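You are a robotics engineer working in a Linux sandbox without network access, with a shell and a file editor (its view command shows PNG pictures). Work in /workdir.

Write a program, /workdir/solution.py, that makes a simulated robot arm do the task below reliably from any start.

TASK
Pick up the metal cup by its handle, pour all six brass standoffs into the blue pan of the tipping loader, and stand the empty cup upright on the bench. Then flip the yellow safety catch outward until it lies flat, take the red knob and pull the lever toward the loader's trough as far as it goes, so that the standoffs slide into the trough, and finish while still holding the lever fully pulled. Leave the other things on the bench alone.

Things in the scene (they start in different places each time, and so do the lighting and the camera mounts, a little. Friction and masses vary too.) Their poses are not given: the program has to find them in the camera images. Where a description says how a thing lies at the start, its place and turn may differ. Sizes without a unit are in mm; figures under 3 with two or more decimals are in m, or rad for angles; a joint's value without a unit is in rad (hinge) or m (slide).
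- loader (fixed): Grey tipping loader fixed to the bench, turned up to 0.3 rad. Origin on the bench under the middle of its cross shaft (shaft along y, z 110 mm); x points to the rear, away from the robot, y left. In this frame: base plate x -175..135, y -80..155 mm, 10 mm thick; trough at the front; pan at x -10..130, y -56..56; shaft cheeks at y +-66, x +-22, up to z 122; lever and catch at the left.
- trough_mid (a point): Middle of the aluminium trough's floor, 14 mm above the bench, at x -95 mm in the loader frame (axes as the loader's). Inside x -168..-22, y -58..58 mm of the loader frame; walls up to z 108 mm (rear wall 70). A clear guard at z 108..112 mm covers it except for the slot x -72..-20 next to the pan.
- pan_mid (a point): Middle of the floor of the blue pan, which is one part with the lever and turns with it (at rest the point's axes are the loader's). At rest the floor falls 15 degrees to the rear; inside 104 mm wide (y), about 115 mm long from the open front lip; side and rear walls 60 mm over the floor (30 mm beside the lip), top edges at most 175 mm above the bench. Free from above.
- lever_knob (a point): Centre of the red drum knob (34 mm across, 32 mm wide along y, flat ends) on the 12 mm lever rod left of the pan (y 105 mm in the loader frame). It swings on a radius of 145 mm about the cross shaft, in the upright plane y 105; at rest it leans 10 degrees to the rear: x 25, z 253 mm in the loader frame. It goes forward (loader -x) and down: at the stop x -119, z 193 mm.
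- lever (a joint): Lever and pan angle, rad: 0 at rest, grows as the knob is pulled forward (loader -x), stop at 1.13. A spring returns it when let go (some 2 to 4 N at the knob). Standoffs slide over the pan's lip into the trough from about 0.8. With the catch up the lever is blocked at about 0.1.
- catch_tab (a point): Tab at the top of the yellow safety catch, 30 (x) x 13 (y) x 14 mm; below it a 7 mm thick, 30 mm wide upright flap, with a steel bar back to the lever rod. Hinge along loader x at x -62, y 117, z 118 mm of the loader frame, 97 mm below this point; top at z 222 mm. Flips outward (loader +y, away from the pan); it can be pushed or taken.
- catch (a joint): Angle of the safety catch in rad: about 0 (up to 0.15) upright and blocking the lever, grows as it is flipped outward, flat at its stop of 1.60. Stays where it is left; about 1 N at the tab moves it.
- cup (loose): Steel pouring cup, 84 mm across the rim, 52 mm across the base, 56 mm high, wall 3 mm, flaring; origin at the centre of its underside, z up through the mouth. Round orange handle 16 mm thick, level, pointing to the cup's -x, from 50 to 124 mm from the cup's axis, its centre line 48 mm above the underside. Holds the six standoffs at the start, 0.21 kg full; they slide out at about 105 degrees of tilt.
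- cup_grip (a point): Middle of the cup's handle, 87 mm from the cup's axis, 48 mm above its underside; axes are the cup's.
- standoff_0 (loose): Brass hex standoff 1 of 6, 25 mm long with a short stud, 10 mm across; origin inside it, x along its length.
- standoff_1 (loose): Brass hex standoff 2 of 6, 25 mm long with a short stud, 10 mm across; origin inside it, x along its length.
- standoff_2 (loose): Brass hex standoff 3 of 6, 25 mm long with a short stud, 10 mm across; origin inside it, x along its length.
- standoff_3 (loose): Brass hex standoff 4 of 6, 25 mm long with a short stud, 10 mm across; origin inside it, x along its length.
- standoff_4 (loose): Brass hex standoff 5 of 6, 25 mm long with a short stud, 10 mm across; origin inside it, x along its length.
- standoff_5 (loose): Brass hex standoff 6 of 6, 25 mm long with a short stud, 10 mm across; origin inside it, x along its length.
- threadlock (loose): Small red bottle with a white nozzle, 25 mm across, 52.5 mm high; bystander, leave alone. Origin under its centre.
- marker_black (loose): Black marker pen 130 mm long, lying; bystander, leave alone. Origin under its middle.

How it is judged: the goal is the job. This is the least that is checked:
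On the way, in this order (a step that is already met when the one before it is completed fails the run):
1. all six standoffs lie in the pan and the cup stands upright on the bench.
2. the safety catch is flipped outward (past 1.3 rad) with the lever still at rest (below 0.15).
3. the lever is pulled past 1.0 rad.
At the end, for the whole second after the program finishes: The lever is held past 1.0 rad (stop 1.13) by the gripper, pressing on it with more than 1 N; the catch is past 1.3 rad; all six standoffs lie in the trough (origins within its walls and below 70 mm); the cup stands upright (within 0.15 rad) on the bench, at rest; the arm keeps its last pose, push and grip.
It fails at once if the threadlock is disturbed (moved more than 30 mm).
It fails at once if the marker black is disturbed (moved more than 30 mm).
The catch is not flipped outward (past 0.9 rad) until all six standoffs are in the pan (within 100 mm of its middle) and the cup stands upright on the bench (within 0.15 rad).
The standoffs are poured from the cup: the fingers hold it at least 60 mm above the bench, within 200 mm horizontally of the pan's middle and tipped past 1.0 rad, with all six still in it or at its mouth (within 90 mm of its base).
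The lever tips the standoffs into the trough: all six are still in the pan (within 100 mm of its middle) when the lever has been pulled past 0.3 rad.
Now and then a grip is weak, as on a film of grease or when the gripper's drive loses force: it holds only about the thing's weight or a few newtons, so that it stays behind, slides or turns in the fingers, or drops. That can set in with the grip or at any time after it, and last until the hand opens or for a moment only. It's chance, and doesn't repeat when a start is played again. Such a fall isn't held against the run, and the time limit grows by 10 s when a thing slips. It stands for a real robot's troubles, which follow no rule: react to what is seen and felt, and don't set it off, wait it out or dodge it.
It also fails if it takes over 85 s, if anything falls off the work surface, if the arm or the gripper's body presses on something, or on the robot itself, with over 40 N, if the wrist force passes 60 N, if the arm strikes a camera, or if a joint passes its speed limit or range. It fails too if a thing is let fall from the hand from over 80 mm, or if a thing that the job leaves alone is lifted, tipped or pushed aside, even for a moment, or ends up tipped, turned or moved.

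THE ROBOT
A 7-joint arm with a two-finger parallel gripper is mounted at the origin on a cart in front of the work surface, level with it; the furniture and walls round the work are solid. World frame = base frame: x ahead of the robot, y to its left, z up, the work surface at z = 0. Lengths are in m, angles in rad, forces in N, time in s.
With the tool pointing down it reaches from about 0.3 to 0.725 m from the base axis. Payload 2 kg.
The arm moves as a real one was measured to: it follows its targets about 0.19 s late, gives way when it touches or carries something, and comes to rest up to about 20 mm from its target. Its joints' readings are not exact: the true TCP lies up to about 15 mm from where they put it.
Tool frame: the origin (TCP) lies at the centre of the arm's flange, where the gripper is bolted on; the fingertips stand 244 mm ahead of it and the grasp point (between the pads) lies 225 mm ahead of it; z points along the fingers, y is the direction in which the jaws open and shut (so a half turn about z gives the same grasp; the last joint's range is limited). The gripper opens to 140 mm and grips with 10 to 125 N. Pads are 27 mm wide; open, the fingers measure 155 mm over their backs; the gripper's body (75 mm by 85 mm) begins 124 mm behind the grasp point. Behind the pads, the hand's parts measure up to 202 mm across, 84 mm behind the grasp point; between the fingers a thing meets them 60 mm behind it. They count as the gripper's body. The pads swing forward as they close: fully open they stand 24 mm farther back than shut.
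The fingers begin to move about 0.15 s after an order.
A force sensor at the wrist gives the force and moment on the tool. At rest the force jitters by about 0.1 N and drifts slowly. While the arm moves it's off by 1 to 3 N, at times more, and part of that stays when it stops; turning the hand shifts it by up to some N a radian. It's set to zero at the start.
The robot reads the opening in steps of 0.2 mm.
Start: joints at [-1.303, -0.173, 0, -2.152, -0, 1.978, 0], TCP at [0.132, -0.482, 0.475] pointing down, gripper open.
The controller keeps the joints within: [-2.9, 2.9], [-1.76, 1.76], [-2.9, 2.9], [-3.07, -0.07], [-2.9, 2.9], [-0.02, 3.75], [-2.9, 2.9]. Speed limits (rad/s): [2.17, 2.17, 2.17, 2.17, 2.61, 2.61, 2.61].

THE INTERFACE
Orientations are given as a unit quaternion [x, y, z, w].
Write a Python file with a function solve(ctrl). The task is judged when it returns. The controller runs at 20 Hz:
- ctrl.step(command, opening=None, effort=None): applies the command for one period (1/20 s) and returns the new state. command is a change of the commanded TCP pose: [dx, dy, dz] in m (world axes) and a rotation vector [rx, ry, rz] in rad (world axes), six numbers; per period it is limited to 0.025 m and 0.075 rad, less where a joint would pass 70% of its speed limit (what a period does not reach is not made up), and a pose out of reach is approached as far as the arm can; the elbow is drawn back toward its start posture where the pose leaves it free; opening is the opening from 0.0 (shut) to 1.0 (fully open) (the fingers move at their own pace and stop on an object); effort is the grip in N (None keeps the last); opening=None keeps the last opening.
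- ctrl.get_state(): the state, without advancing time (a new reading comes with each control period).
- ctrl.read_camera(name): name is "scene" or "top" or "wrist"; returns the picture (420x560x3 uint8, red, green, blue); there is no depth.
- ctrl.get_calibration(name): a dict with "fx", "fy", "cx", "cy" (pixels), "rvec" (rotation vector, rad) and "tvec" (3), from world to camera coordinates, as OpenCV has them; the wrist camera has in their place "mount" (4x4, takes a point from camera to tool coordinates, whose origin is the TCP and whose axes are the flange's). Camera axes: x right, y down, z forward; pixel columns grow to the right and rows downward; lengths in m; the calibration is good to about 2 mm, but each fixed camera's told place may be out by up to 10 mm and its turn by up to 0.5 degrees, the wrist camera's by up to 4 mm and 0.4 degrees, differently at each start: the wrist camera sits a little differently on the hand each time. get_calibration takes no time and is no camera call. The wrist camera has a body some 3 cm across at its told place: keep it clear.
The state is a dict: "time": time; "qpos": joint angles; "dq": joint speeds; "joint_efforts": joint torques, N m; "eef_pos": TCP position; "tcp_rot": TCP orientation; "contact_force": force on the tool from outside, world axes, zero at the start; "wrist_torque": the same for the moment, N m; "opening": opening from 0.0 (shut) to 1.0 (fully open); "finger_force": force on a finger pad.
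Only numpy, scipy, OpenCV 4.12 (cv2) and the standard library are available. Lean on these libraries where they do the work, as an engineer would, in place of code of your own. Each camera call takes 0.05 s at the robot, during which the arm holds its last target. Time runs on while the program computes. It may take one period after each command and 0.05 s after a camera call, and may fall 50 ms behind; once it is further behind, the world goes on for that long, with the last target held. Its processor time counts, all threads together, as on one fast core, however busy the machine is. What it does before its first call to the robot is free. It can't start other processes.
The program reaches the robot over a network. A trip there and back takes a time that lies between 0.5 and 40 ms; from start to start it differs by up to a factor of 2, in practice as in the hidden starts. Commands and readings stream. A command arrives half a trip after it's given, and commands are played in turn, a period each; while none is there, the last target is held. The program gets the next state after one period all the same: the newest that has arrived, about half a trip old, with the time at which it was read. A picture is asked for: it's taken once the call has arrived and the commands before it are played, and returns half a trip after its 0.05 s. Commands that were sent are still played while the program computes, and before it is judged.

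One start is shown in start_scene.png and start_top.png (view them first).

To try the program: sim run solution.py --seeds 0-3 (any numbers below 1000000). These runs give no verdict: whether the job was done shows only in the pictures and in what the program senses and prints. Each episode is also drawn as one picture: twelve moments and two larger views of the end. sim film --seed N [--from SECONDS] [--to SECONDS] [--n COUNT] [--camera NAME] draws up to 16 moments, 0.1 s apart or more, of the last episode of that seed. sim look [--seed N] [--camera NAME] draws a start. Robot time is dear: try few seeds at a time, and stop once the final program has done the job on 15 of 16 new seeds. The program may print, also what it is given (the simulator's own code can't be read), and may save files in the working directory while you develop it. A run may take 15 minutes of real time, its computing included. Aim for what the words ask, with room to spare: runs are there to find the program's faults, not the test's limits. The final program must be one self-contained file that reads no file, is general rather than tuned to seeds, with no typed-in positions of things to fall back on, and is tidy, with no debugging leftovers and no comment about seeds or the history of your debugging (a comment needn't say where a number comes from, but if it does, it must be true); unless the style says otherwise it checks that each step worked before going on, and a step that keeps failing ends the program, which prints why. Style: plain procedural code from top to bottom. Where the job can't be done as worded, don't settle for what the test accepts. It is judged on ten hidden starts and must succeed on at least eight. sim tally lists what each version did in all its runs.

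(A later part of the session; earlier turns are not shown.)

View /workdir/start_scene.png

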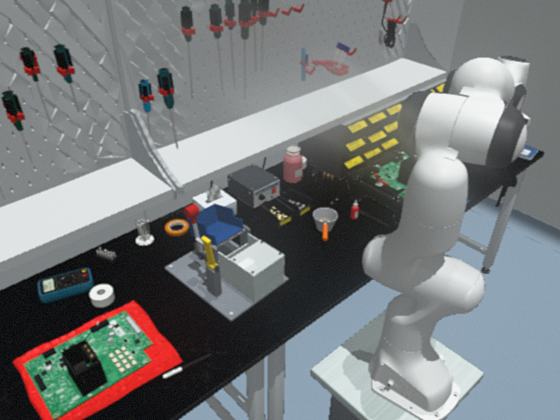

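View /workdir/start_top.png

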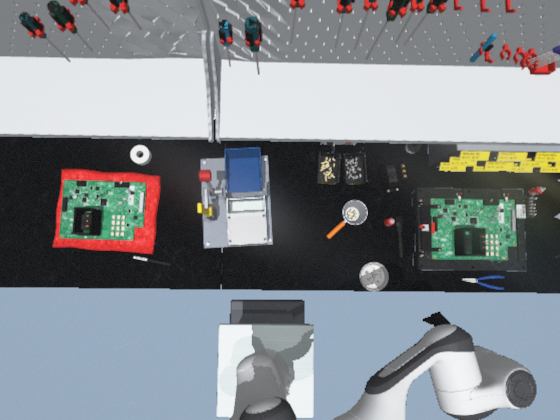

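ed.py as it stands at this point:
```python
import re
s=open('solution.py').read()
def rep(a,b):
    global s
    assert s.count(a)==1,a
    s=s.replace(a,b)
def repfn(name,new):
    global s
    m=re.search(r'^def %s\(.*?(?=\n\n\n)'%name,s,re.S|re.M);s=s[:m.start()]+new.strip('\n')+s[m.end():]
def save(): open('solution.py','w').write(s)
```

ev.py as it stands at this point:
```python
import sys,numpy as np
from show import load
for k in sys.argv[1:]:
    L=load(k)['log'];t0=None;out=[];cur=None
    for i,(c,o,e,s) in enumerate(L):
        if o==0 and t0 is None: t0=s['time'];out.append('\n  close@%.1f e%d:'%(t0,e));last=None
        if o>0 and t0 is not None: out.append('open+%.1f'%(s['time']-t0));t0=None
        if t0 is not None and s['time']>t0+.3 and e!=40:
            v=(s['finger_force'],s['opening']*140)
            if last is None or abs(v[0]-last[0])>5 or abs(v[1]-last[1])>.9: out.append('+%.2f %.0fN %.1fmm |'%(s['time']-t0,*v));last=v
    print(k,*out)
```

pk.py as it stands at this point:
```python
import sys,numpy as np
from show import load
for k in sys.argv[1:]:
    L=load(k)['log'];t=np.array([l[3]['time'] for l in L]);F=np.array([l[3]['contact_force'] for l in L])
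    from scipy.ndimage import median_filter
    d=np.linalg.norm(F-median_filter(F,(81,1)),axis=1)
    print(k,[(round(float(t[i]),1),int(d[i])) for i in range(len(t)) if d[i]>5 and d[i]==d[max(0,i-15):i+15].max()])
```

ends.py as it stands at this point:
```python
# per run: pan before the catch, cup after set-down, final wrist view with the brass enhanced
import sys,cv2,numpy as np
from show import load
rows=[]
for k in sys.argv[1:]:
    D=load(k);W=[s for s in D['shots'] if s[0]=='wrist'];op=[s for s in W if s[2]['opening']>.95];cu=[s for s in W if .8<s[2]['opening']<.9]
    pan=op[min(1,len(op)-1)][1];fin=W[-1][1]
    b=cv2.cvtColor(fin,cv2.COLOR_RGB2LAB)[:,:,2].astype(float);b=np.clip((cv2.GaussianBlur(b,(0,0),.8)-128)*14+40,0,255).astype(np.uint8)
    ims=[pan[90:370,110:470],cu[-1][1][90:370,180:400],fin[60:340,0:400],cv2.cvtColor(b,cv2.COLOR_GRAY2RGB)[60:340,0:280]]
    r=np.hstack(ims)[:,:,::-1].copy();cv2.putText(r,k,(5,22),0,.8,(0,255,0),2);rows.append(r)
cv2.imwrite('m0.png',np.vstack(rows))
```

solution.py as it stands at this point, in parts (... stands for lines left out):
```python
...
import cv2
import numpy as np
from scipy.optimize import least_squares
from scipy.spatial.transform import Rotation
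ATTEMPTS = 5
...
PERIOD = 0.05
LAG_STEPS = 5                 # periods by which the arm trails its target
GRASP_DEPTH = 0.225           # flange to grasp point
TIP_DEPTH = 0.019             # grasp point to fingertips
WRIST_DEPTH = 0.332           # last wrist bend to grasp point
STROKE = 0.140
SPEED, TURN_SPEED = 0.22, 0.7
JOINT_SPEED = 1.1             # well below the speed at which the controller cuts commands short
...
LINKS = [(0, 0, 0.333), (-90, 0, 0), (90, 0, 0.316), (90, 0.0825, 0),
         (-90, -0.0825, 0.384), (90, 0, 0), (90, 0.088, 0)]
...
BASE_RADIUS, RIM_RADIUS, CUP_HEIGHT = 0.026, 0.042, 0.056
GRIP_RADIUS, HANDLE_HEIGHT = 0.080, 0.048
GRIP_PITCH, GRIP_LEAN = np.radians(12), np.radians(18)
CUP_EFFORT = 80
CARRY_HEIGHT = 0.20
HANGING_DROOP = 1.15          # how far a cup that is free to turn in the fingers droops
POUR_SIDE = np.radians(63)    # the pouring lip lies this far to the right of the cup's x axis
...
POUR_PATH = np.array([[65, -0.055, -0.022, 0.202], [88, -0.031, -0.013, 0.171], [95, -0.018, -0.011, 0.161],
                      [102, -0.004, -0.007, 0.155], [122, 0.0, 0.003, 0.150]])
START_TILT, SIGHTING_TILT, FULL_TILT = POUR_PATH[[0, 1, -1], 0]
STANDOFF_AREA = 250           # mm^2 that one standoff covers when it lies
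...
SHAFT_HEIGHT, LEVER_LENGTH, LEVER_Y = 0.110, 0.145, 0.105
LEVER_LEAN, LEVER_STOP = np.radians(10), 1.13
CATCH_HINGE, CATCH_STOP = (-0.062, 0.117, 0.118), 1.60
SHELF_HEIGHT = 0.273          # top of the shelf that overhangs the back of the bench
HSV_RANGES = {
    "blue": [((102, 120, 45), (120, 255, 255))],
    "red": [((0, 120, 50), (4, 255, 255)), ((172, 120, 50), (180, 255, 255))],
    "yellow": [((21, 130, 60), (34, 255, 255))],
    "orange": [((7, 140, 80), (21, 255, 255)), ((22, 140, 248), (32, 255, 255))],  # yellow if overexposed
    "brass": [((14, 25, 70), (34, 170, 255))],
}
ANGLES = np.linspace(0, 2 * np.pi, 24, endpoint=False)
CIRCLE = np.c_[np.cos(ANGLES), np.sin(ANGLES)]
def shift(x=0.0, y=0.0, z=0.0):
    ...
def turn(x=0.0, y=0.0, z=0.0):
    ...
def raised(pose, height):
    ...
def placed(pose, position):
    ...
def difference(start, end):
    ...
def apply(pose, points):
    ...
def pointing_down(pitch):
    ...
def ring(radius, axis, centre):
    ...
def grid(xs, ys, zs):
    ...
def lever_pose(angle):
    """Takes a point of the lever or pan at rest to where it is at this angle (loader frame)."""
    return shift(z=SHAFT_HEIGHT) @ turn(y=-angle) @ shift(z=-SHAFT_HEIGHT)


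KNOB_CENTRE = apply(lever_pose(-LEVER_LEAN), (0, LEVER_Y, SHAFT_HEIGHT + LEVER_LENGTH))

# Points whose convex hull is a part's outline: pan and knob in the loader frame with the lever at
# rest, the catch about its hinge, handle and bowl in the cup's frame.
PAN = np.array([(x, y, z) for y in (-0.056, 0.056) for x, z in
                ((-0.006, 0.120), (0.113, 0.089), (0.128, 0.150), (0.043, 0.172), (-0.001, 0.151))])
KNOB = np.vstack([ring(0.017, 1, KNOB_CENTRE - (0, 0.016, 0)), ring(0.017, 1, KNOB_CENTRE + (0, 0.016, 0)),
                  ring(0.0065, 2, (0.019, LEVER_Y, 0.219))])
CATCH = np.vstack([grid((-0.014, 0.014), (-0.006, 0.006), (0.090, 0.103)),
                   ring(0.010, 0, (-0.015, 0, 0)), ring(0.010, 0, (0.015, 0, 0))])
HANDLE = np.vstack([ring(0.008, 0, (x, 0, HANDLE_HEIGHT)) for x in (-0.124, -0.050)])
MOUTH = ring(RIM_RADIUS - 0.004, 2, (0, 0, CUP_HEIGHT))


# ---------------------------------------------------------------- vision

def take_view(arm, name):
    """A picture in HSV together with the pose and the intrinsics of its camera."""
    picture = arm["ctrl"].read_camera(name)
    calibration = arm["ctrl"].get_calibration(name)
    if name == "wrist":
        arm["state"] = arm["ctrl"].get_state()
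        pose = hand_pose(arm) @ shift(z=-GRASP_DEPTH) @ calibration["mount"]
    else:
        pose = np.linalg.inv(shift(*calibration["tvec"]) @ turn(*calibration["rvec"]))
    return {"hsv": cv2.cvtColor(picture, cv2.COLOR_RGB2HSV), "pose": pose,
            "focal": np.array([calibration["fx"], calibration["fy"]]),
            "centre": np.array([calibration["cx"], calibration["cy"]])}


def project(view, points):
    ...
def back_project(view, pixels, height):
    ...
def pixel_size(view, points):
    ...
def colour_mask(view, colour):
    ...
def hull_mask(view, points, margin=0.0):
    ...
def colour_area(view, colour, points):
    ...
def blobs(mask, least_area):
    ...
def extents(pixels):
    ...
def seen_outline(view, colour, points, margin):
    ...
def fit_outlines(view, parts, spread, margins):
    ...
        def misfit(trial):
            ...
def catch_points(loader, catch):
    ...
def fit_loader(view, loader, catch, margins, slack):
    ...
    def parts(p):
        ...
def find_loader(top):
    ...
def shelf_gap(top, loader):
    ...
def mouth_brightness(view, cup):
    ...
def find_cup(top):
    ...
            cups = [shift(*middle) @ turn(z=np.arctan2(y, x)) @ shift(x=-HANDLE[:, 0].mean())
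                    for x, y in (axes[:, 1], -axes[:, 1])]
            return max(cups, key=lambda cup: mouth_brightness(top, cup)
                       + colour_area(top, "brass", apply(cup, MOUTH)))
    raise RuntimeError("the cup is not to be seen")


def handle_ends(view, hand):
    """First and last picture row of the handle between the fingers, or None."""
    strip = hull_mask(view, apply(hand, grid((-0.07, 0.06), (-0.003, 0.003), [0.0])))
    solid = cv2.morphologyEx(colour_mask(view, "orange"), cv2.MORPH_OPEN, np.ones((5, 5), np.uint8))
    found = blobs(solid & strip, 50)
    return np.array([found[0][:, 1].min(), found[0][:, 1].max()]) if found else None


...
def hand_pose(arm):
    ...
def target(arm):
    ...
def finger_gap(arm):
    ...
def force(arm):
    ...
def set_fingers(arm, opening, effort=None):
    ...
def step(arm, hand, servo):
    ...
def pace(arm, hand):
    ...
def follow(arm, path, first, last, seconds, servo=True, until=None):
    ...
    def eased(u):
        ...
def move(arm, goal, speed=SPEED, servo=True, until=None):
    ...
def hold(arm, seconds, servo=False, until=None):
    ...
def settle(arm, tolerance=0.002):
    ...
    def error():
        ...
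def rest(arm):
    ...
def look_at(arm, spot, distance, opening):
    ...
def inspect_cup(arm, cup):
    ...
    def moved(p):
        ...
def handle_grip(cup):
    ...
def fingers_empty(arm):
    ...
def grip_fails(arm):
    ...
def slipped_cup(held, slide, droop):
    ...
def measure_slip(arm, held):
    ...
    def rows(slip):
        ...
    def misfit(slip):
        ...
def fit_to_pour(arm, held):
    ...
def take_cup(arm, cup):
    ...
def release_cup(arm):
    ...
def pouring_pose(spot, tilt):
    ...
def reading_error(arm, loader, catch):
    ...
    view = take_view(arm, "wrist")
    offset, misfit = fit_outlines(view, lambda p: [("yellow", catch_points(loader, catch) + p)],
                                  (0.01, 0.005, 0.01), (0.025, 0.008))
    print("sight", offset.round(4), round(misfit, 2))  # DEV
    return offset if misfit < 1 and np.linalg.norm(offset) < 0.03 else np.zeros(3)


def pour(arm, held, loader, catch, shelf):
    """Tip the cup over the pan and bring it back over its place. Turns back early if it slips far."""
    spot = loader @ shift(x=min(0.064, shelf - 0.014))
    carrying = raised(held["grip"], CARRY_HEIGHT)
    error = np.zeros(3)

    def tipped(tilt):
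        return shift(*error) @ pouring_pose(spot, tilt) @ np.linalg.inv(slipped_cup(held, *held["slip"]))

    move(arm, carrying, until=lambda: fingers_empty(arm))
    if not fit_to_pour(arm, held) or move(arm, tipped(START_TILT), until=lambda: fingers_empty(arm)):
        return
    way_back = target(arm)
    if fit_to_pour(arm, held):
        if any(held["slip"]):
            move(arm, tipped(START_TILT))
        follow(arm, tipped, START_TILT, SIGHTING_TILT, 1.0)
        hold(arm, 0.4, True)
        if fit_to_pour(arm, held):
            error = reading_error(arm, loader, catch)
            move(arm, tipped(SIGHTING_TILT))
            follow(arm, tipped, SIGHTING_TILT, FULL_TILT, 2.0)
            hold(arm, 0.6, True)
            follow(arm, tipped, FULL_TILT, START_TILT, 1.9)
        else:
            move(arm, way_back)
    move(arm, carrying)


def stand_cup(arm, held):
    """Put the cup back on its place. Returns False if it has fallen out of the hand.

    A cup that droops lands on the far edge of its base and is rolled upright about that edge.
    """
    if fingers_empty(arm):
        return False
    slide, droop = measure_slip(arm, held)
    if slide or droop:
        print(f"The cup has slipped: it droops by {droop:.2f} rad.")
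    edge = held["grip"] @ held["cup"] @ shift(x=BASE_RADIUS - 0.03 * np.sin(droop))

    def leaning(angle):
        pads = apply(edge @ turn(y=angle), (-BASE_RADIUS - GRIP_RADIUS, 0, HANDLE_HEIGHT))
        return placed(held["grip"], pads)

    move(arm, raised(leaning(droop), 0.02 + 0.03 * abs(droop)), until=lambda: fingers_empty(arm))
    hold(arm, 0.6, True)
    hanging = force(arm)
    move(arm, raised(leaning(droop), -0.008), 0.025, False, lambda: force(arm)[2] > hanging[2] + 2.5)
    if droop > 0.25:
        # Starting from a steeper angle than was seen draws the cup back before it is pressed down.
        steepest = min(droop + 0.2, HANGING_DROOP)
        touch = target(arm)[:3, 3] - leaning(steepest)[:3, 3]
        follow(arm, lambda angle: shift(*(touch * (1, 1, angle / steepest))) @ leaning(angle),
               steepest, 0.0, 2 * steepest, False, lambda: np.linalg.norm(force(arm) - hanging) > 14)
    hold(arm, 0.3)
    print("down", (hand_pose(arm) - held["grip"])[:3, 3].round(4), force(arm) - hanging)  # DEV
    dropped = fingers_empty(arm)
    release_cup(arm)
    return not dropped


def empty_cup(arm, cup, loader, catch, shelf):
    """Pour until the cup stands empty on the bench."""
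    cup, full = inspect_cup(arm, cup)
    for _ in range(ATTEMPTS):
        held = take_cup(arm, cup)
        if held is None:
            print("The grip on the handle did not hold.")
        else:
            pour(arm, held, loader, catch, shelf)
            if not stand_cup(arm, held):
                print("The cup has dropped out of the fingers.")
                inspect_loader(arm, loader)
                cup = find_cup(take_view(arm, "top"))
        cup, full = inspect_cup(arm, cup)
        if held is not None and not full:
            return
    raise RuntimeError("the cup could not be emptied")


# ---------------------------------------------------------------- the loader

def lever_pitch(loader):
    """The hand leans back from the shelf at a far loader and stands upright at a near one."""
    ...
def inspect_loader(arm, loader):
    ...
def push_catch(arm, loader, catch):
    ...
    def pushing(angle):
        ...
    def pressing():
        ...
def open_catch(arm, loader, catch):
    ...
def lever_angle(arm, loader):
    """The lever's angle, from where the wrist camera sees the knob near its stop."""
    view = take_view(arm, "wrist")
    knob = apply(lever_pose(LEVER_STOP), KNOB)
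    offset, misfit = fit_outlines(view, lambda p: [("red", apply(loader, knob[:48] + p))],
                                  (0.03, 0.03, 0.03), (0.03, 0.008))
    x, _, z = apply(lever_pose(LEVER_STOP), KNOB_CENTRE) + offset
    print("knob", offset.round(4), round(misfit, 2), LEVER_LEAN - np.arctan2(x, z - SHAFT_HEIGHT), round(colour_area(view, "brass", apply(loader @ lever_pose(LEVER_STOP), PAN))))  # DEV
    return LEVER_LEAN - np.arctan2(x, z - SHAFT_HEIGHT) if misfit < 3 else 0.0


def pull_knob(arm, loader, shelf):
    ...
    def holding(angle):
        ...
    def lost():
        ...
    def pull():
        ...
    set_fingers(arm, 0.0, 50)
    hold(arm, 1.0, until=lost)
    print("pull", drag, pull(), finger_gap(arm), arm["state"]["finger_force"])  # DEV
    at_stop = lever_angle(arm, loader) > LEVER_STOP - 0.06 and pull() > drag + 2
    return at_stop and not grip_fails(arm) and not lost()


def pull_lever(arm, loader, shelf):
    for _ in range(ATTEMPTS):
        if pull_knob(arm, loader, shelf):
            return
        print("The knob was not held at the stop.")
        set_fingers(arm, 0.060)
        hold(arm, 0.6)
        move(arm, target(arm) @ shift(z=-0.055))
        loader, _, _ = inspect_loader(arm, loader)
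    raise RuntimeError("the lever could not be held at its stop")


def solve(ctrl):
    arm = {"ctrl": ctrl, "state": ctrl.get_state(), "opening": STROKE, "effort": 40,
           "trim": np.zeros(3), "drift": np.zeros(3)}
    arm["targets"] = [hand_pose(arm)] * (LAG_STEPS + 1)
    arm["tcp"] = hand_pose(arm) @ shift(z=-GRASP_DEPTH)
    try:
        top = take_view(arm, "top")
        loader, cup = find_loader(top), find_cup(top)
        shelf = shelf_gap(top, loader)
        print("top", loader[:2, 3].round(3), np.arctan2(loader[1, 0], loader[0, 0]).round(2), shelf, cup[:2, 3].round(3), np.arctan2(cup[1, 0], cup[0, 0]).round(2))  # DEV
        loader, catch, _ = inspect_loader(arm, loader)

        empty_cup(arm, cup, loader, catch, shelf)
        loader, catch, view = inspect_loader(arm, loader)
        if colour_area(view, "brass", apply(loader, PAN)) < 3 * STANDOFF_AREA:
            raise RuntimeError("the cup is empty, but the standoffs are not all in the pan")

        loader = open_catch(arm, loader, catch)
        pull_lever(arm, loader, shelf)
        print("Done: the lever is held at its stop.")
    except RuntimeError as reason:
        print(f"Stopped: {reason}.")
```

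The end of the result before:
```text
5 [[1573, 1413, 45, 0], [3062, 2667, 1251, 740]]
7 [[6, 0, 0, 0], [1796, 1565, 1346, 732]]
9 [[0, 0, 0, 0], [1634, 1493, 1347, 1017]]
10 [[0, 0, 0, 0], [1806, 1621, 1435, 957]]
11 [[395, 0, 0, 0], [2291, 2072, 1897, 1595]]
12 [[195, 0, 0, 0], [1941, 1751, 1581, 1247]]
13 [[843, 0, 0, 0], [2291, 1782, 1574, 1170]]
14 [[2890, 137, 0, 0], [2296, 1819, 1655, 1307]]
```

```bash
cd /workdir; python3 - <<'E'
from ed import *
rep('shift(x=BASE_RADIUS - 0.03 * np.sin(droop))','shift(x=BASE_RADIUS)')
rep('''    return {"hsv": cv2.cvtColor(picture, cv2.COLOR_RGB2HSV), "pose": pose,''','''    return {"rgb": picture, "hsv": cv2.cvtColor(picture, cv2.COLOR_RGB2HSV), "pose": pose,''')
rep('"""A picture in HSV together','"""A picture together')
rep('''MOUTH = ring(''','''TROUGH_FLOOR = grid((-0.168, -0.030), (-0.056, 0.056), [0.020])
MOUTH = ring(''')
rep('pan and knob in the loader frame with the lever at\n# rest, the catch about its hinge, handle and bowl in the cup\'s frame.','pan, knob and trough in the loader frame with the\n# lever at rest, the catch about its hinge, handle and mouth in the cup\'s frame.')
rep('''def handle_ends(''','''def brass_in_trough(view, loader):
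    """Area in mm^2 of the trough's floor that looks yellower than the rest: the guard pales the brass."""
    floor = apply(loader, TROUGH_FLOOR)
    yellowness = cv2.GaussianBlur(view["rgb"] @ np.float32([0.5, 0.5, -1]), (0, 0), 1.5)
    values = yellowness[(hull_mask(view, floor) > 0) & (view["hsv"][:, :, 2] > 120)]
    return np.count_nonzero(values > np.median(values) + 4.5) * (1000 * pixel_size(view, floor)) ** 2


def handle_ends(''')
repfn('pour','''
def pour(arm, held, loader, catch, shelf):
    """Tip the cup over the pan and bring it back over its place. Turns back early if the grip fails."""
    spot = loader @ shift(x=min(0.064, shelf - 0.014))
    carrying = raised(held["grip"], CARRY_HEIGHT)
    error = np.zeros(3)

    def tipped(tilt):
        return shift(*error) @ pouring_pose(spot, tilt) @ np.linalg.inv(slipped_cup(held, *held["slip"]))

    def carry(goal):
        return not move(arm, goal, until=lambda: grip_fails(arm)) and fit_to_pour(arm, held)

    if not carry(carrying):
        return
    beside_pan = tipped(START_TILT)
    if carry(beside_pan):
        if any(held["slip"]):
            move(arm, tipped(START_TILT))
        failed = follow(arm, tipped, START_TILT, SIGHTING_TILT, 1.0, until=lambda: grip_fails(arm))
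        hold(arm, 0.4, True)
        if not failed and fit_to_pour(arm, held):
            error = reading_error(arm, loader, catch)
            move(arm, tipped(SIGHTING_TILT))
            follow(arm, tipped, SIGHTING_TILT, FULL_TILT, 2.0)
            hold(arm, 0.6, True)
            follow(arm, tipped, FULL_TILT, START_TILT, 1.9)
        else:
            move(arm, beside_pan)
    move(arm, carrying)
''')
rep('''    if fingers_empty(arm):
        return False
    slide, droop = measure_slip''','''    if grip_fails(arm):
        hold(arm, 0.5)    # the cup may still be swinging down
    if fingers_empty(arm):
        return False
    slide, droop = measure_slip''')
rep('''        pull_lever(arm, loader, shelf)
        print("Done: the lever is held at its stop.")''','''        loader = pull_lever(arm, loader, shelf)
        if brass_in_trough(take_view(arm, "wrist"), loader) < 2 * STANDOFF_AREA:
            raise RuntimeError("the lever is held at its stop, but the standoffs are not seen in the trough")
        print("Done: the standoffs are in the trough and the lever is held at its stop.")''')
rep('''def pull_lever(arm, loader, shelf):
    for _ in range(ATTEMPTS):
        if pull_knob(arm, loader, shelf):
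            return
''','''def pull_lever(arm, loader, shelf):
    """Pull until the knob is held at the stop. Returns the loader's pose as last seen."""
    for _ in range(ATTEMPTS):
        if pull_knob(arm, loader, shelf):
            return loader
''')
rep(', round(colour_area(view, "brass", apply(loader @ lever_pose(LEVER_STOP), PAN))))',', round(brass_in_trough(view, loader)))')
rep('''KNOB = np.vstack([ring(0.017, 1, KNOB_CENTRE - (0, 0.016, 0)), ring(0.017, 1, KNOB_CENTRE + (0, 0.016, 0)),
                  ring(0.0065, 2, (0.019, LEVER_Y, 0.219))])''','''DRUM = np.vstack([ring(0.017, 1, KNOB_CENTRE + (0, y, 0)) for y in (-0.016, 0.016)])
KNOB = np.vstack([DRUM, ring(0.0065, 2, (0.019, LEVER_Y, 0.219))])''')
rep('''    knob = apply(lever_pose(LEVER_STOP), KNOB)''','''    drum = apply(lever_pose(LEVER_STOP), DRUM)''')
rep('knob[:48] + p','drum + p')
save()
E
cat > inj2.py <<'E'

_s3=solve
def solve(ctrl):
    # test only: let the first grip on the knob go slack for a moment, part-way through the pull
    st={'t':None}
    class W:
        def step(s,c,o=None,e=None):
            t=ctrl.get_state()['time']
            if o==0 and e==25 and st['t'] is None: st['t']=t
            if st['t'] and 2.9<t-st['t']<3.5: o=.036/.14
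            return ctrl.step(c,o,e)
        def get_state(s): return ctrl.get_state()
        def get_calibration(s,n): return ctrl.get_calibration(n)
        def read_camera(s,n): return ctrl.read_camera(n)
    _s3(W())
E
(cat solution.py wrap.py; sed 's/@D@/2.9/;s/@L@/15.5/' inj.py; cat inj2.py) > dev.py; sim run dev.py --seeds 5,9;  python3 ev.py 18 19; python3 pk.py 18 19; python3 ends.py 18 19
```

View /workdir/m0.png

```text
seed 5: ran (77.41 s, 0.05 s of it while the program computed)
  peaks (forces smoothed over 0.04 s; joint_speed as a share of its limit): {'wrist_N': 10.07, 'joint_speed': 0.52}
  printed:
    0.1 top [0.649 0.124] -0.05 0.062 [ 0.476 -0.249] 0.31
    5.2 loader [0.6573 0.1217 0.0079] 0.12 0.47 0
    8.9 cup [ 0.4788 -0.261   0.0006] [-0.0008 -0.0123  0.0006 -0.021 ] 0.26 121.0 442
    16.4 slip px [ 43. -64.] 8.965652883052826 -0.015670412822032628 0.9159421156037284
    16.4 The cup has slipped: it droops by 0.92 rad.
    21.8 down [-0.0161 -0.0122  0.0139] [ 0.34046957 -0.24192542  1.66251443]
    24.6 cup [ 0.4606 -0.2821  0.0013] [-0.0234 -0.0151  0.0007 -0.062 ] 0.26 132.0 528
    34.0 sight [-0.0097 -0.0046 -0.0035] 0.31
    44.0 down [-0.0011 -0.0032  0.0002] [-2.36436563  2.01707707  3.4782381 ]
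    46.8 cup [ 0.4598 -0.2844  0.0012] [-0.0012 -0.0021 -0.0001  0.0064] 0.36 111.0 0
    50.7 loader [0.6571 0.1215 0.0086] 0.12 0.5 990
    55.2 catch [-2.1 -0.1  7.5] [-0.0591  0.1903  0.121 ]
    58.0 loader [0.6588 0.1214 0.0078] 1.6 0.46 988
    64.7 pull 0.23675913197537127 -0.30663014545576744 0.005244 0.0
    64.8 knob [0. 0. 0.] inf 1.13 0
    64.8 The knob was not held at the stop.
    67.2 loader [0.6582 0.1222 0.008 ] 1.61 0.46 1011
    75.9 pull 3.812514071050322 9.763845168655289 0.030324 52.47368136362638
    76.0 knob [ 0.0029  0.0022 -0.0101] 0.66 1.1776603471314162 974
    76.0 Done: the standoffs are in the trough and the lever is held at its stop.
    rec 98556300_019
seed 9: ran (76.03 s, 0.05 s of it while the program computed)
  peaks (forces smoothed over 0.04 s; joint_speed as a share of its limit): {'wrist_N': 11.31, 'joint_speed': 0.54}
  printed:
    0.1 top [0.643 0.097] 0.15 0.081 [ 0.5   -0.222] 0.18
    4.9 loader [0.6374 0.0896 0.0105] 0.03 0.65 0
    8.2 cup [ 0.493  -0.233   0.0027] [-0.0091 -0.0094  0.0027 -0.0021] 0.43 225.0 129
    15.7 slip px [ 53. -60.] 8.644592016935349 -0.0087738881295491 0.9683522316419398
    15.7 The cup has slipped: it droops by 0.97 rad.
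    21.2 down [-0.0188 -0.012   0.0121] [-0.21192371 -0.15386172  1.29345654]
    24.1 cup [ 0.4709 -0.2517  0.0027] [-0.0251 -0.0144  0.     -0.0441] 0.29 203.0 133
    33.2 sight [-0.0053 -0.0062 -0.0062] 0.62
    42.9 down [-0.0034 -0.0018 -0.0001] [-2.22863559  1.20852458  4.41750254]
    45.8 cup [ 4.682e-01 -2.532e-01  2.000e-04] [-0.0029 -0.0012 -0.0025 -0.0013] 0.27 134.0 0
    49.2 loader [0.6377 0.0893 0.0107] 0.03 0.45 960
    53.9 catch [-2.2  0.4  6.7] [-0.0594  0.19    0.118 ]
    56.4 loader [0.6384 0.0898 0.0111] 1.61 0.46 954
    63.2 pull -0.4874360360371297 0.09598292555307891 0.005244 0.0
    63.3 knob [0. 0. 0.] inf 1.13 0
    63.3 The knob was not held at the stop.
    65.6 loader [0.6384 0.0901 0.0109] 1.61 0.41 1072
    74.5 pull 4.911940595362176 10.817162464425106 0.030552000000000003 51.85595691204071
    74.6 knob [ 0.0061  0.0038 -0.0109] 0.9 1.1705364868356591 1465
    74.7 Done: the standoffs are in the trough and the lever is held at its stop.
    rec 99243574_018
seed 5 drawn, picture: /workdir/pics/film_48_5.png
seed 9 drawn, picture: /workdir/pics/film_48_9.png
2 run
18 
  close@11.4 e80: +0.35 78N 12.3mm | +3.10 13N 15.3mm | +3.15 7N 15.5mm | open+9.8 
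  close@27.3 e80: +0.35 78N 12.3mm | open+15.6 
  close@49.3 e40: open+5.9 
  close@59.5 e25: +0.35 26N 31.2mm | +3.05 0N 35.3mm | +3.65 0N 30.1mm | +3.70 0N 17.8mm | +3.75 0N 5.2mm | open+3.9 
  close@68.7 e25: +0.35 27N 31.2mm | +4.90 51N 30.6mm |
19 
  close@12.1 e80: +0.35 78N 12.5mm | +3.10 13N 15.3mm | +3.15 7N 15.5mm | open+9.8 
  close@27.9 e80: +0.35 78N 12.5mm | open+16.2 
  close@50.8 e40: open+5.8 
  close@61.0 e25: +0.35 25N 31.2mm | +3.05 0N 35.1mm | +3.10 0N 36.0mm | +3.65 0N 30.1mm | +3.70 0N 17.8mm | +3.75 0N 5.2mm | open+3.9 
  close@70.2 e25: +0.35 25N 31.5mm | +4.80 52N 30.3mm |
18 [(19.1, 6), (42.6, 5), (53.9, 6), (61.8, 5), (73.4, 8)]
19 [(19.8, 6), (43.7, 5), (55.2, 7), (62.7, 6)]
```

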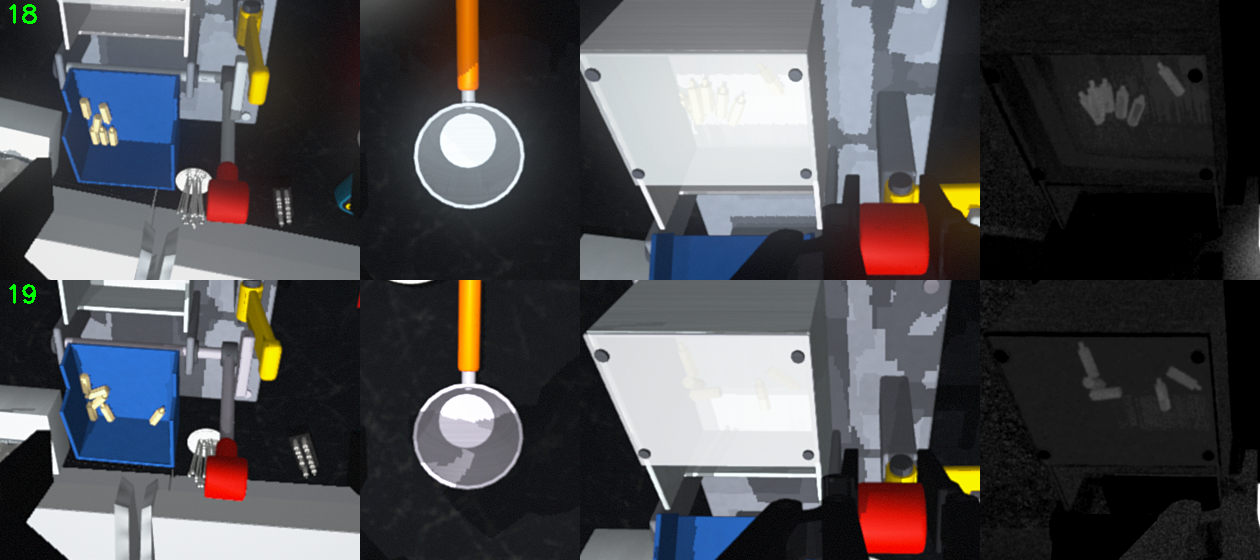

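```bash
cd /workdir; python3 - <<'E'
from ed import *
rep('''    """Tip the cup over the pan and bring it back over its place. Turns back early if the grip fails."""''',
'''    """Tip the cup over the pan and bring it back over its place.

    Turns back early, and returns False, if the grip fails before the standoffs start to slide.
    """''')
rep('''    if not carry(carrying):
        return
''','''    if not carry(carrying):
        return False
    poured = False
''')
rep('''        if not failed and fit_to_pour(arm, held):
''','''        poured = not failed and fit_to_pour(arm, held)
        if poured:
''')
rep('''            move(arm, beside_pan)
    move(arm, carrying)
''','''            move(arm, beside_pan)
    move(arm, carrying)
    return poured
''')
repfn('empty_cup','''
def empty_cup(arm, cup, loader, catch, shelf):
    """Pour until the cup stands empty on the bench."""
    cup, _ = inspect_cup(arm, cup)
    for _ in range(ATTEMPTS):
        held = take_cup(arm, cup)
        poured = held is not None and pour(arm, held, loader, catch, shelf)
        if held is None:
            print("The grip on the handle did not hold.")
        elif not stand_cup(arm, held):
            print("The cup has dropped out of the fingers.")
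            inspect_loader(arm, loader)    # takes the arm out of the top camera's way
            cup = find_cup(take_view(arm, "top"))
        cup, has_brass = inspect_cup(arm, cup)
        if poured and not has_brass:
            return
    raise RuntimeError("the cup could not be emptied")
''')
rep('< 3 * STANDOFF_AREA:','< 2.8 * STANDOFF_AREA:    # they overlap and hide')
save()
E
cp solution.py solution_dev.py; grep -v '# DEV' solution_dev.py > solution.py; awk 'length>110{print FILENAME": "FNR": "length}' solution.py; python3 -m pyflakes solution.py 2>/dev/null; sed -n '1,60p;255,640p' solution.py
```

```text
solution.py: 696: 113
"""Pour the standoffs into the loader's pan, stand the cup down, open the catch, pull the lever.

Poses are 4x4 matrices in the base frame. The "hand" pose has the tool's axes and its origin at
the grasp point. Things are found by fitting the outlines of their coloured parts to the pictures:
roughly in the top camera, then closely in the wrist camera.
"""
import cv2
import numpy as np
from scipy.optimize import least_squares
from scipy.spatial.transform import Rotation

ATTEMPTS = 5

# Robot
PERIOD = 0.05
LAG_STEPS = 5                 # periods by which the arm trails its target
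GRASP_DEPTH = 0.225           # flange to grasp point
TIP_DEPTH = 0.019             # grasp point to fingertips
WRIST_DEPTH = 0.332           # last wrist bend to grasp point
STROKE = 0.140
SPEED, TURN_SPEED = 0.22, 0.7
JOINT_SPEED = 1.1             # well below the speed at which the controller cuts commands short
# Twist in degrees, length and offset of each link (modified Denavit-Hartenberg).
LINKS = [(0, 0, 0.333), (-90, 0, 0), (90, 0, 0.316), (90, 0.0825, 0),
         (-90, -0.0825, 0.384), (90, 0, 0), (90, 0.088, 0)]

# Cup
BASE_RADIUS, RIM_RADIUS, CUP_HEIGHT = 0.026, 0.042, 0.056
GRIP_RADIUS, HANDLE_HEIGHT = 0.080, 0.048
GRIP_PITCH, GRIP_LEAN = np.radians(12), np.radians(18)
CUP_EFFORT = 80
CARRY_HEIGHT = 0.20
HANGING_DROOP = 1.15          # how far a cup that is free to turn in the fingers droops
POUR_SIDE = np.radians(63)    # the pouring lip lies this far to the right of the cup's x axis
# Tilt in degrees, then the lip in the loader frame: x (from the pouring point), y and z.
POUR_PATH = np.array([[65, -0.055, -0.022, 0.202], [88, -0.031, -0.013, 0.171], [95, -0.018, -0.011, 0.161],
                      [102, -0.004, -0.007, 0.155], [122, 0.0, 0.003, 0.150]])
START_TILT, SIGHTING_TILT, FULL_TILT = POUR_PATH[[0, 1, -1], 0]
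STANDOFF_AREA = 250           # mm^2 that one standoff covers when it lies

# Loader
SHAFT_HEIGHT, LEVER_LENGTH, LEVER_Y = 0.110, 0.145, 0.105
LEVER_LEAN, LEVER_STOP = np.radians(10), 1.13
CATCH_HINGE, CATCH_STOP = (-0.062, 0.117, 0.118), 1.60
SHELF_HEIGHT = 0.273          # top of the shelf that overhangs the back of the bench

HSV_RANGES = {
    "blue": [((102, 120, 45), (120, 255, 255))],
    "red": [((0, 120, 50), (4, 255, 255)), ((172, 120, 50), (180, 255, 255))],
    "yellow": [((21, 130, 60), (34, 255, 255))],
    "orange": [((7, 140, 80), (21, 255, 255)), ((22, 140, 248), (32, 255, 255))],  # yellow if overexposed
    "brass": [((14, 25, 70), (34, 170, 255))],
}
ANGLES = np.linspace(0, 2 * np.pi, 24, endpoint=False)
CIRCLE = np.c_[np.cos(ANGLES), np.sin(ANGLES)]


# ---------------------------------------------------------------- geometry

def shift(x=0.0, y=0.0, z=0.0):
    brightness = np.median(cv2.remap(top["hsv"][:, :, 2], pixels, None, cv2.INTER_LINEAR), axis=1)
    return gaps[np.flatnonzero(brightness < 0.75 * brightness[-1]).max(initial=0)]


def mouth_brightness(view, cup):
    return np.percentile(view["hsv"][:, :, 2][hull_mask(view, apply(cup, MOUTH)) > 0], 15)


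def find_cup(top):
    """The cup's pose from the top view: an orange bar with a bright bowl, or brass, at one end."""
    for pixels in blobs(colour_mask(top, "orange"), 40):
        points = back_project(top, pixels, HANDLE_HEIGHT)[:, :2]
        middle = points.mean(axis=0)
        variances, axes = np.linalg.eigh(np.cov(points.T))
        if np.hypot(*middle) < 0.75 and 0.05 < np.sqrt(12 * variances[1]) < 0.10:
            cups = [shift(*middle) @ turn(z=np.arctan2(y, x)) @ shift(x=-HANDLE[:, 0].mean())
                    for x, y in (axes[:, 1], -axes[:, 1])]
            return max(cups, key=lambda cup: mouth_brightness(top, cup)
                       + colour_area(top, "brass", apply(cup, MOUTH)))
    raise RuntimeError("the cup is not to be seen")


def brass_in_trough(view, loader):
    """Area in mm^2 of the trough's floor that looks yellower than the rest: the guard pales the brass."""
    floor = apply(loader, TROUGH_FLOOR)
    yellowness = cv2.GaussianBlur(view["rgb"] @ np.float32([0.5, 0.5, -1]), (0, 0), 1.5)
    values = yellowness[(hull_mask(view, floor) > 0) & (view["hsv"][:, :, 2] > 120)]
    return np.count_nonzero(values > np.median(values) + 4.5) * (1000 * pixel_size(view, floor)) ** 2


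def handle_ends(view, hand):
    """First and last picture row of the handle between the fingers, or None."""
    strip = hull_mask(view, apply(hand, grid((-0.07, 0.06), (-0.003, 0.003), [0.0])))
    solid = cv2.morphologyEx(colour_mask(view, "orange"), cv2.MORPH_OPEN, np.ones((5, 5), np.uint8))
    found = blobs(solid & strip, 50)
    return np.array([found[0][:, 1].min(), found[0][:, 1].max()]) if found else None


# ---------------------------------------------------------------- motion

def hand_pose(arm):
    pose = shift(*arm["state"]["eef_pos"])
    pose[:3, :3] = Rotation.from_quat(arm["state"]["tcp_rot"]).as_matrix()
    return pose @ shift(z=GRASP_DEPTH)


def target(arm):
    return arm["targets"][-1]


def finger_gap(arm):
    return arm["state"]["opening"] * STROKE


def force(arm):
    return np.array(arm["state"]["contact_force"])


def set_fingers(arm, opening, effort=None):
    arm["opening"] = opening
    arm["effort"] = effort or arm["effort"]


def step(arm, hand, servo):
    """Command a hand pose for one period. With `servo`, slow motion trims out the arm's offset."""
    targets = arm["targets"]
    targets.append(hand)
    if servo:
        speed = np.linalg.norm(hand[:3, 3] - targets[-2 - LAG_STEPS][:3, 3]) / (PERIOD * (LAG_STEPS + 1))
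        error = (targets[-1 - LAG_STEPS][:3, 3] - hand_pose(arm)[:3, 3]) / (1 + (speed / 0.08) ** 2)
        arm["drift"] = np.clip(arm["drift"] + 0.13 * error, -0.03, 0.03)
        arm["trim"] = arm["drift"] + 0.5 * error
    tcp = shift(*arm["trim"]) @ hand @ shift(z=-GRASP_DEPTH)
    arm["state"] = arm["ctrl"].step(difference(arm["tcp"], tcp), arm["opening"] / STROKE, arm["effort"])
    arm["tcp"] = tcp


def pace(arm, hand):
    """The share of the way to this pose that fits into one period at JOINT_SPEED."""
    frame, columns = np.eye(4), []
    for (twist, length, offset), angle in zip(LINKS, arm["state"]["qpos"]):
        frame = frame @ turn(x=np.radians(twist)) @ shift(length, 0, offset) @ turn(z=angle)
        columns.append(np.r_[np.cross(frame[:3, 2], hand_pose(arm)[:3, 3] - frame[:3, 3]), frame[:3, 2]])
    speeds = np.linalg.pinv(np.transpose(columns)) @ difference(target(arm), hand) / PERIOD
    return max(0.25, JOINT_SPEED / max(np.abs(speeds).max(), JOINT_SPEED))


def follow(arm, path, first, last, seconds, servo=True, until=None):
    """Run smoothly from path(first) to path(last). Returns True if `until` cut it short."""
    def eased(u):
        return path(first + (last - first) * u * u * (3 - 2 * u))

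    progress = 0.0
    while progress < 1 - 1e-6:
        stride = min(PERIOD / seconds, 1 - progress)
        progress += stride * pace(arm, eased(progress + stride))
        step(arm, eased(progress), servo)
        if until and until():
            return True
    return False


def move(arm, goal, speed=SPEED, servo=True, until=None):
    start = target(arm)
    offset, rotation = np.split(difference(start, goal), 2)
    flange_offset = (goal - start) @ (0, 0, -GRASP_DEPTH, 1)
    seconds = max(np.linalg.norm(offset) / speed, np.linalg.norm(flange_offset) / SPEED,
                  np.linalg.norm(rotation) / TURN_SPEED, 0.4)
    return follow(arm, lambda u: placed(turn(*(u * rotation)) @ start, start[:3, 3] + u * offset),
                  0, 1, seconds, servo, until)


def hold(arm, seconds, servo=False, until=None):
    for _ in range(round(seconds / PERIOD)):
        step(arm, target(arm), servo)
        if until and until():
            return True
    return False


def settle(arm, tolerance=0.002):
    """Wait until the hand is on its target."""
    def error():
        return np.linalg.norm(hand_pose(arm)[:3, 3] - target(arm)[:3, 3])

    hold(arm, 0.3, True)
    if not hold(arm, 1.2, True, lambda: error() < tolerance) and error() > 0.015:
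        raise RuntimeError(f"the hand stays {1000 * error():.0f} mm from where it should be")


def rest(arm):
    """Wait until the arm stands still."""
    hold(arm, 0.3)
    hold(arm, 0.6, until=lambda: np.abs(arm["state"]["dq"]).max() < 0.02)


def look_at(arm, spot, distance, opening):
    """A wrist picture centred on the spot's origin, with the hand turned as the spot's axes are."""
    mount = arm["ctrl"].get_calibration("wrist")["mount"]
    goal = spot @ shift(*-apply(shift(z=-GRASP_DEPTH) @ mount, (0, 0, distance)))
    climb = goal[2, 3] - target(arm)[2, 3]
    if climb > 0.06:
        move(arm, raised(target(arm), climb - 0.04))
    set_fingers(arm, opening)
    if climb < -0.06:
        move(arm, raised(goal, -climb - 0.04))
    move(arm, goal)
    rest(arm)
    return take_view(arm, "wrist")


# ---------------------------------------------------------------- the cup

def inspect_cup(arm, cup):
    """Look at the cup from above. Returns its pose and whether there is brass in it."""
    view = look_at(arm, cup @ shift(-0.025, 0, HANDLE_HEIGHT) @ pointing_down(0), 0.35, 0.12)

    def moved(p):
        return cup @ shift(*p[:3]) @ turn(z=p[3])

    p, misfit = fit_outlines(view, lambda p: [("orange", apply(moved(p), HANDLE))],
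                             (0.05, 0.05, 0.008, 0.5), (0.07, 0.03, 0.008))
    cup = moved(p)
    if misfit > 1.5 or abs(cup[2, 3]) > 0.022 or mouth_brightness(view, cup) < 70:
        raise RuntimeError("the cup does not stand upright on the bench")
    return cup, colour_area(view, "brass", apply(cup, MOUTH)) > STANDOFF_AREA / 12


def handle_grip(cup):
    """The hand leans away from the pouring side, so that it stays above the bench while pouring.
    It leans less where that would bring the wrist too close to the robot's base."""
    for share in (1.0, 0.8, 0.6):
        grip = (cup @ shift(-GRIP_RADIUS, 0, HANDLE_HEIGHT) @ turn(x=-share * GRIP_LEAN)
                @ pointing_down(share * GRIP_PITCH))
        if np.hypot(*apply(grip, (0, 0, -WRIST_DEPTH))[:2]) > 0.34:
            break
    return grip


def fingers_empty(arm):
    return finger_gap(arm) < 0.006


def grip_fails(arm):
    return fingers_empty(arm) or arm["state"]["finger_force"] < arm["effort"] / 2


def slipped_cup(held, slide, droop):
    """The cup's pose in the hand after sliding outward and drooping about the pads."""
    pads = shift(-GRIP_RADIUS, 0, HANDLE_HEIGHT)
    return held["cup"] @ pads @ turn(y=droop) @ shift(x=slide) @ np.linalg.inv(pads)


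def measure_slip(arm, held):
    """Slide and droop of the cup since it was taken, from the handle's ends in the wrist picture."""
    view, hand = take_view(arm, "wrist"), hand_pose(arm)
    ends = handle_ends(view, hand)
    if ends is None:
        return 0.0, HANGING_DROOP
    change = ends - held["ends"]
    if np.abs(change).max() <= 3:
        return 0.0, 0.0

    def rows(slip):
        row = project(view, apply(hand @ slipped_cup(held, *slip), HANDLE))[:, 1]
        return np.array([row.min(), row.max()])

    def misfit(slip):
        return np.r_[rows(slip) - rows((0, 0)) - change, slip[0] / 0.0015]

    slide, droop = least_squares(misfit, (0, 0), x_scale=(0.01, 0.1)).x
    return slide, droop


def fit_to_pour(arm, held):
    """Bring held["slip"] up to date. True if the cup is still held well enough to pour from."""
    slide, droop = held["slip"] = measure_slip(arm, held)
    return not fingers_empty(arm) and abs(slide) < 0.012 and abs(droop) < 0.25


def take_cup(arm, cup):
    """Grip the handle and try a short lift. Returns how the cup is held, or None if it slips."""
    grip = handle_grip(cup)
    set_fingers(arm, 0.050, CUP_EFFORT)
    move(arm, grip @ shift(z=-0.045))
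    move(arm, grip, 0.06)
    settle(arm)
    set_fingers(arm, 0.0)
    hold(arm, 0.7)
    view, hand = take_view(arm, "wrist"), hand_pose(arm)
    # Closing has drawn the handle to the middle of the jaws.
    in_hand = shift(y=-apply(np.linalg.inv(hand), grip[:3, 3])[1]) @ np.linalg.inv(hand) @ cup
    held = {"grip": hand, "cup": in_hand, "ends": handle_ends(view, hand), "slip": (0.0, 0.0)}
    if held["ends"] is not None and not grip_fails(arm):
        move(arm, raised(grip, 0.03), until=lambda: grip_fails(arm))
        hold(arm, 0.3, True)
        if not any(measure_slip(arm, held)) and not grip_fails(arm):
            return held
        move(arm, grip, 0.05)
        hold(arm, 0.3)
    release_cup(arm)
    return None


def release_cup(arm):
    set_fingers(arm, 0.050)
    hold(arm, 0.6)
    move(arm, target(arm) @ shift(z=-0.045))


def pouring_pose(spot, tilt):
    """The cup, tipped to the robot's right by `tilt` degrees, with its lip on POUR_PATH."""
    lip = [np.interp(tilt, POUR_PATH[:, 0], POUR_PATH[:, i]) for i in (1, 2, 3)]
    return (shift(*apply(spot, lip)) @ turn(z=-np.pi / 2) @ turn(y=np.radians(tilt))
            @ shift(-RIM_RADIUS, 0, -CUP_HEIGHT) @ turn(z=POUR_SIDE))


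def reading_error(arm, loader, catch):
    """The joints' readings err differently in each posture: how far the loader now seems to be off."""
    view = take_view(arm, "wrist")
    offset, misfit = fit_outlines(view, lambda p: [("yellow", catch_points(loader, catch) + p)],
                                  (0.01, 0.005, 0.01), (0.025, 0.008))
    return offset if misfit < 1 and np.linalg.norm(offset) < 0.03 else np.zeros(3)


def pour(arm, held, loader, catch, shelf):
    """Tip the cup over the pan and bring it back over its place.

    Turns back early, and returns False, if the grip fails before the standoffs start to slide.
    """
    spot = loader @ shift(x=min(0.064, shelf - 0.014))
    carrying = raised(held["grip"], CARRY_HEIGHT)
    error = np.zeros(3)

    def tipped(tilt):
        return shift(*error) @ pouring_pose(spot, tilt) @ np.linalg.inv(slipped_cup(held, *held["slip"]))

    def carry(goal):
        return not move(arm, goal, until=lambda: grip_fails(arm)) and fit_to_pour(arm, held)

    if not carry(carrying):
        return False
    poured = False
    beside_pan = tipped(START_TILT)
    if carry(beside_pan):
        if any(held["slip"]):
            move(arm, tipped(START_TILT))
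        failed = follow(arm, tipped, START_TILT, SIGHTING_TILT, 1.0, until=lambda: grip_fails(arm))
        hold(arm, 0.4, True)
        poured = not failed and fit_to_pour(arm, held)
        if poured:
            error = reading_error(arm, loader, catch)
            move(arm, tipped(SIGHTING_TILT))
            follow(arm, tipped, SIGHTING_TILT, FULL_TILT, 2.0)
            hold(arm, 0.6, True)
            follow(arm, tipped, FULL_TILT, START_TILT, 1.9)
        else:
            move(arm, beside_pan)
    move(arm, carrying)
    return poured


def stand_cup(arm, held):
    """Put the cup back on its place. Returns False if it has fallen out of the hand.

    A cup that droops lands on the far edge of its base and is rolled upright about that edge.
    """
    if grip_fails(arm):
        hold(arm, 0.5)    # the cup may still be swinging down
    if fingers_empty(arm):
        return False
    slide, droop = measure_slip(arm, held)
    if slide or droop:
        print(f"The cup has slipped: it droops by {droop:.2f} rad.")
    edge = held["grip"] @ held["cup"] @ shift(x=BASE_RADIUS)

    def leaning(angle):
        pads = apply(edge @ turn(y=angle), (-BASE_RADIUS - GRIP_RADIUS, 0, HANDLE_HEIGHT))
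        return placed(held["grip"], pads)

    move(arm, raised(leaning(droop), 0.02 + 0.03 * abs(droop)), until=lambda: fingers_empty(arm))
    hold(arm, 0.6, True)
    hanging = force(arm)
    move(arm, raised(leaning(droop), -0.008), 0.025, False, lambda: force(arm)[2] > hanging[2] + 2.5)
    if droop > 0.25:
        # Starting from a steeper angle than was seen draws the cup back before it is pressed down.
        steepest = min(droop + 0.2, HANGING_DROOP)
        touch = target(arm)[:3, 3] - leaning(steepest)[:3, 3]
        follow(arm, lambda angle: shift(*(touch * (1, 1, angle / steepest))) @ leaning(angle),
               steepest, 0.0, 2 * steepest, False, lambda: np.linalg.norm(force(arm) - hanging) > 14)
    hold(arm, 0.3)
    dropped = fingers_empty(arm)
    release_cup(arm)
    return not dropped


def empty_cup(arm, cup, loader, catch, shelf):
    """Pour until the cup stands empty on the bench."""
    cup, _ = inspect_cup(arm, cup)
    for _ in range(ATTEMPTS):
        held = take_cup(arm, cup)
        poured = held is not None and pour(arm, held, loader, catch, shelf)
        if held is None:
            print("The grip on the handle did not hold.")
        elif not stand_cup(arm, held):
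            print("The cup has dropped out of the fingers.")
            inspect_loader(arm, loader)    # takes the arm out of the top camera's way
            cup = find_cup(take_view(arm, "top"))
        cup, has_brass = inspect_cup(arm, cup)
        if poured and not has_brass:
            return
    raise RuntimeError("the cup could not be emptied")


# ---------------------------------------------------------------- the loader

def lever_pitch(loader):
    """The hand leans back from the shelf at a far loader and stands upright at a near one."""
    return np.interp(loader[0, 3], (0.50, 0.63), (0.0, 0.5))


def inspect_loader(arm, loader):
    """Look down on the loader from above its lever. Returns its pose, the catch's angle and the view."""
    spot = loader @ shift(0.02, 0.05, 0.18) @ turn(x=-0.1) @ pointing_down(lever_pitch(loader))
    view = look_at(arm, spot, 0.41, STROKE)
    catch = max(np.linspace(0, CATCH_STOP, 9),
                key=lambda angle: colour_area(view, "yellow", catch_points(loader, angle)))
    loader, catch, misfit = fit_loader(view, loader, catch, (0.04, 0.015, 0.006), 0.01)
    if misfit > 2:
        raise RuntimeError("the loader does not match its model in the wrist picture")
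    return loader, catch, view


def push_catch(arm, loader, catch):
    """Sweep the catch outward and down with the shut fingertips, keeping below the step of its tab."""
    def pushing(angle):
        radius = np.interp(angle, (0, CATCH_STOP), (0.085, 0.079))
        tip = apply(shift(*CATCH_HINGE) @ turn(x=-angle), (0, -0.004, radius)) - (0, 0.0075, 0)
        return loader @ shift(*tip) @ pointing_down(lever_pitch(loader) / 4) @ shift(z=-TIP_DEPTH)

    first = catch - 0.22
    set_fingers(arm, 0.0, 40)
    move(arm, raised(pushing(first), 0.07), 0.15)
    move(arm, pushing(first), 0.08)
    settle(arm, 0.003)
    free = force(arm)
```

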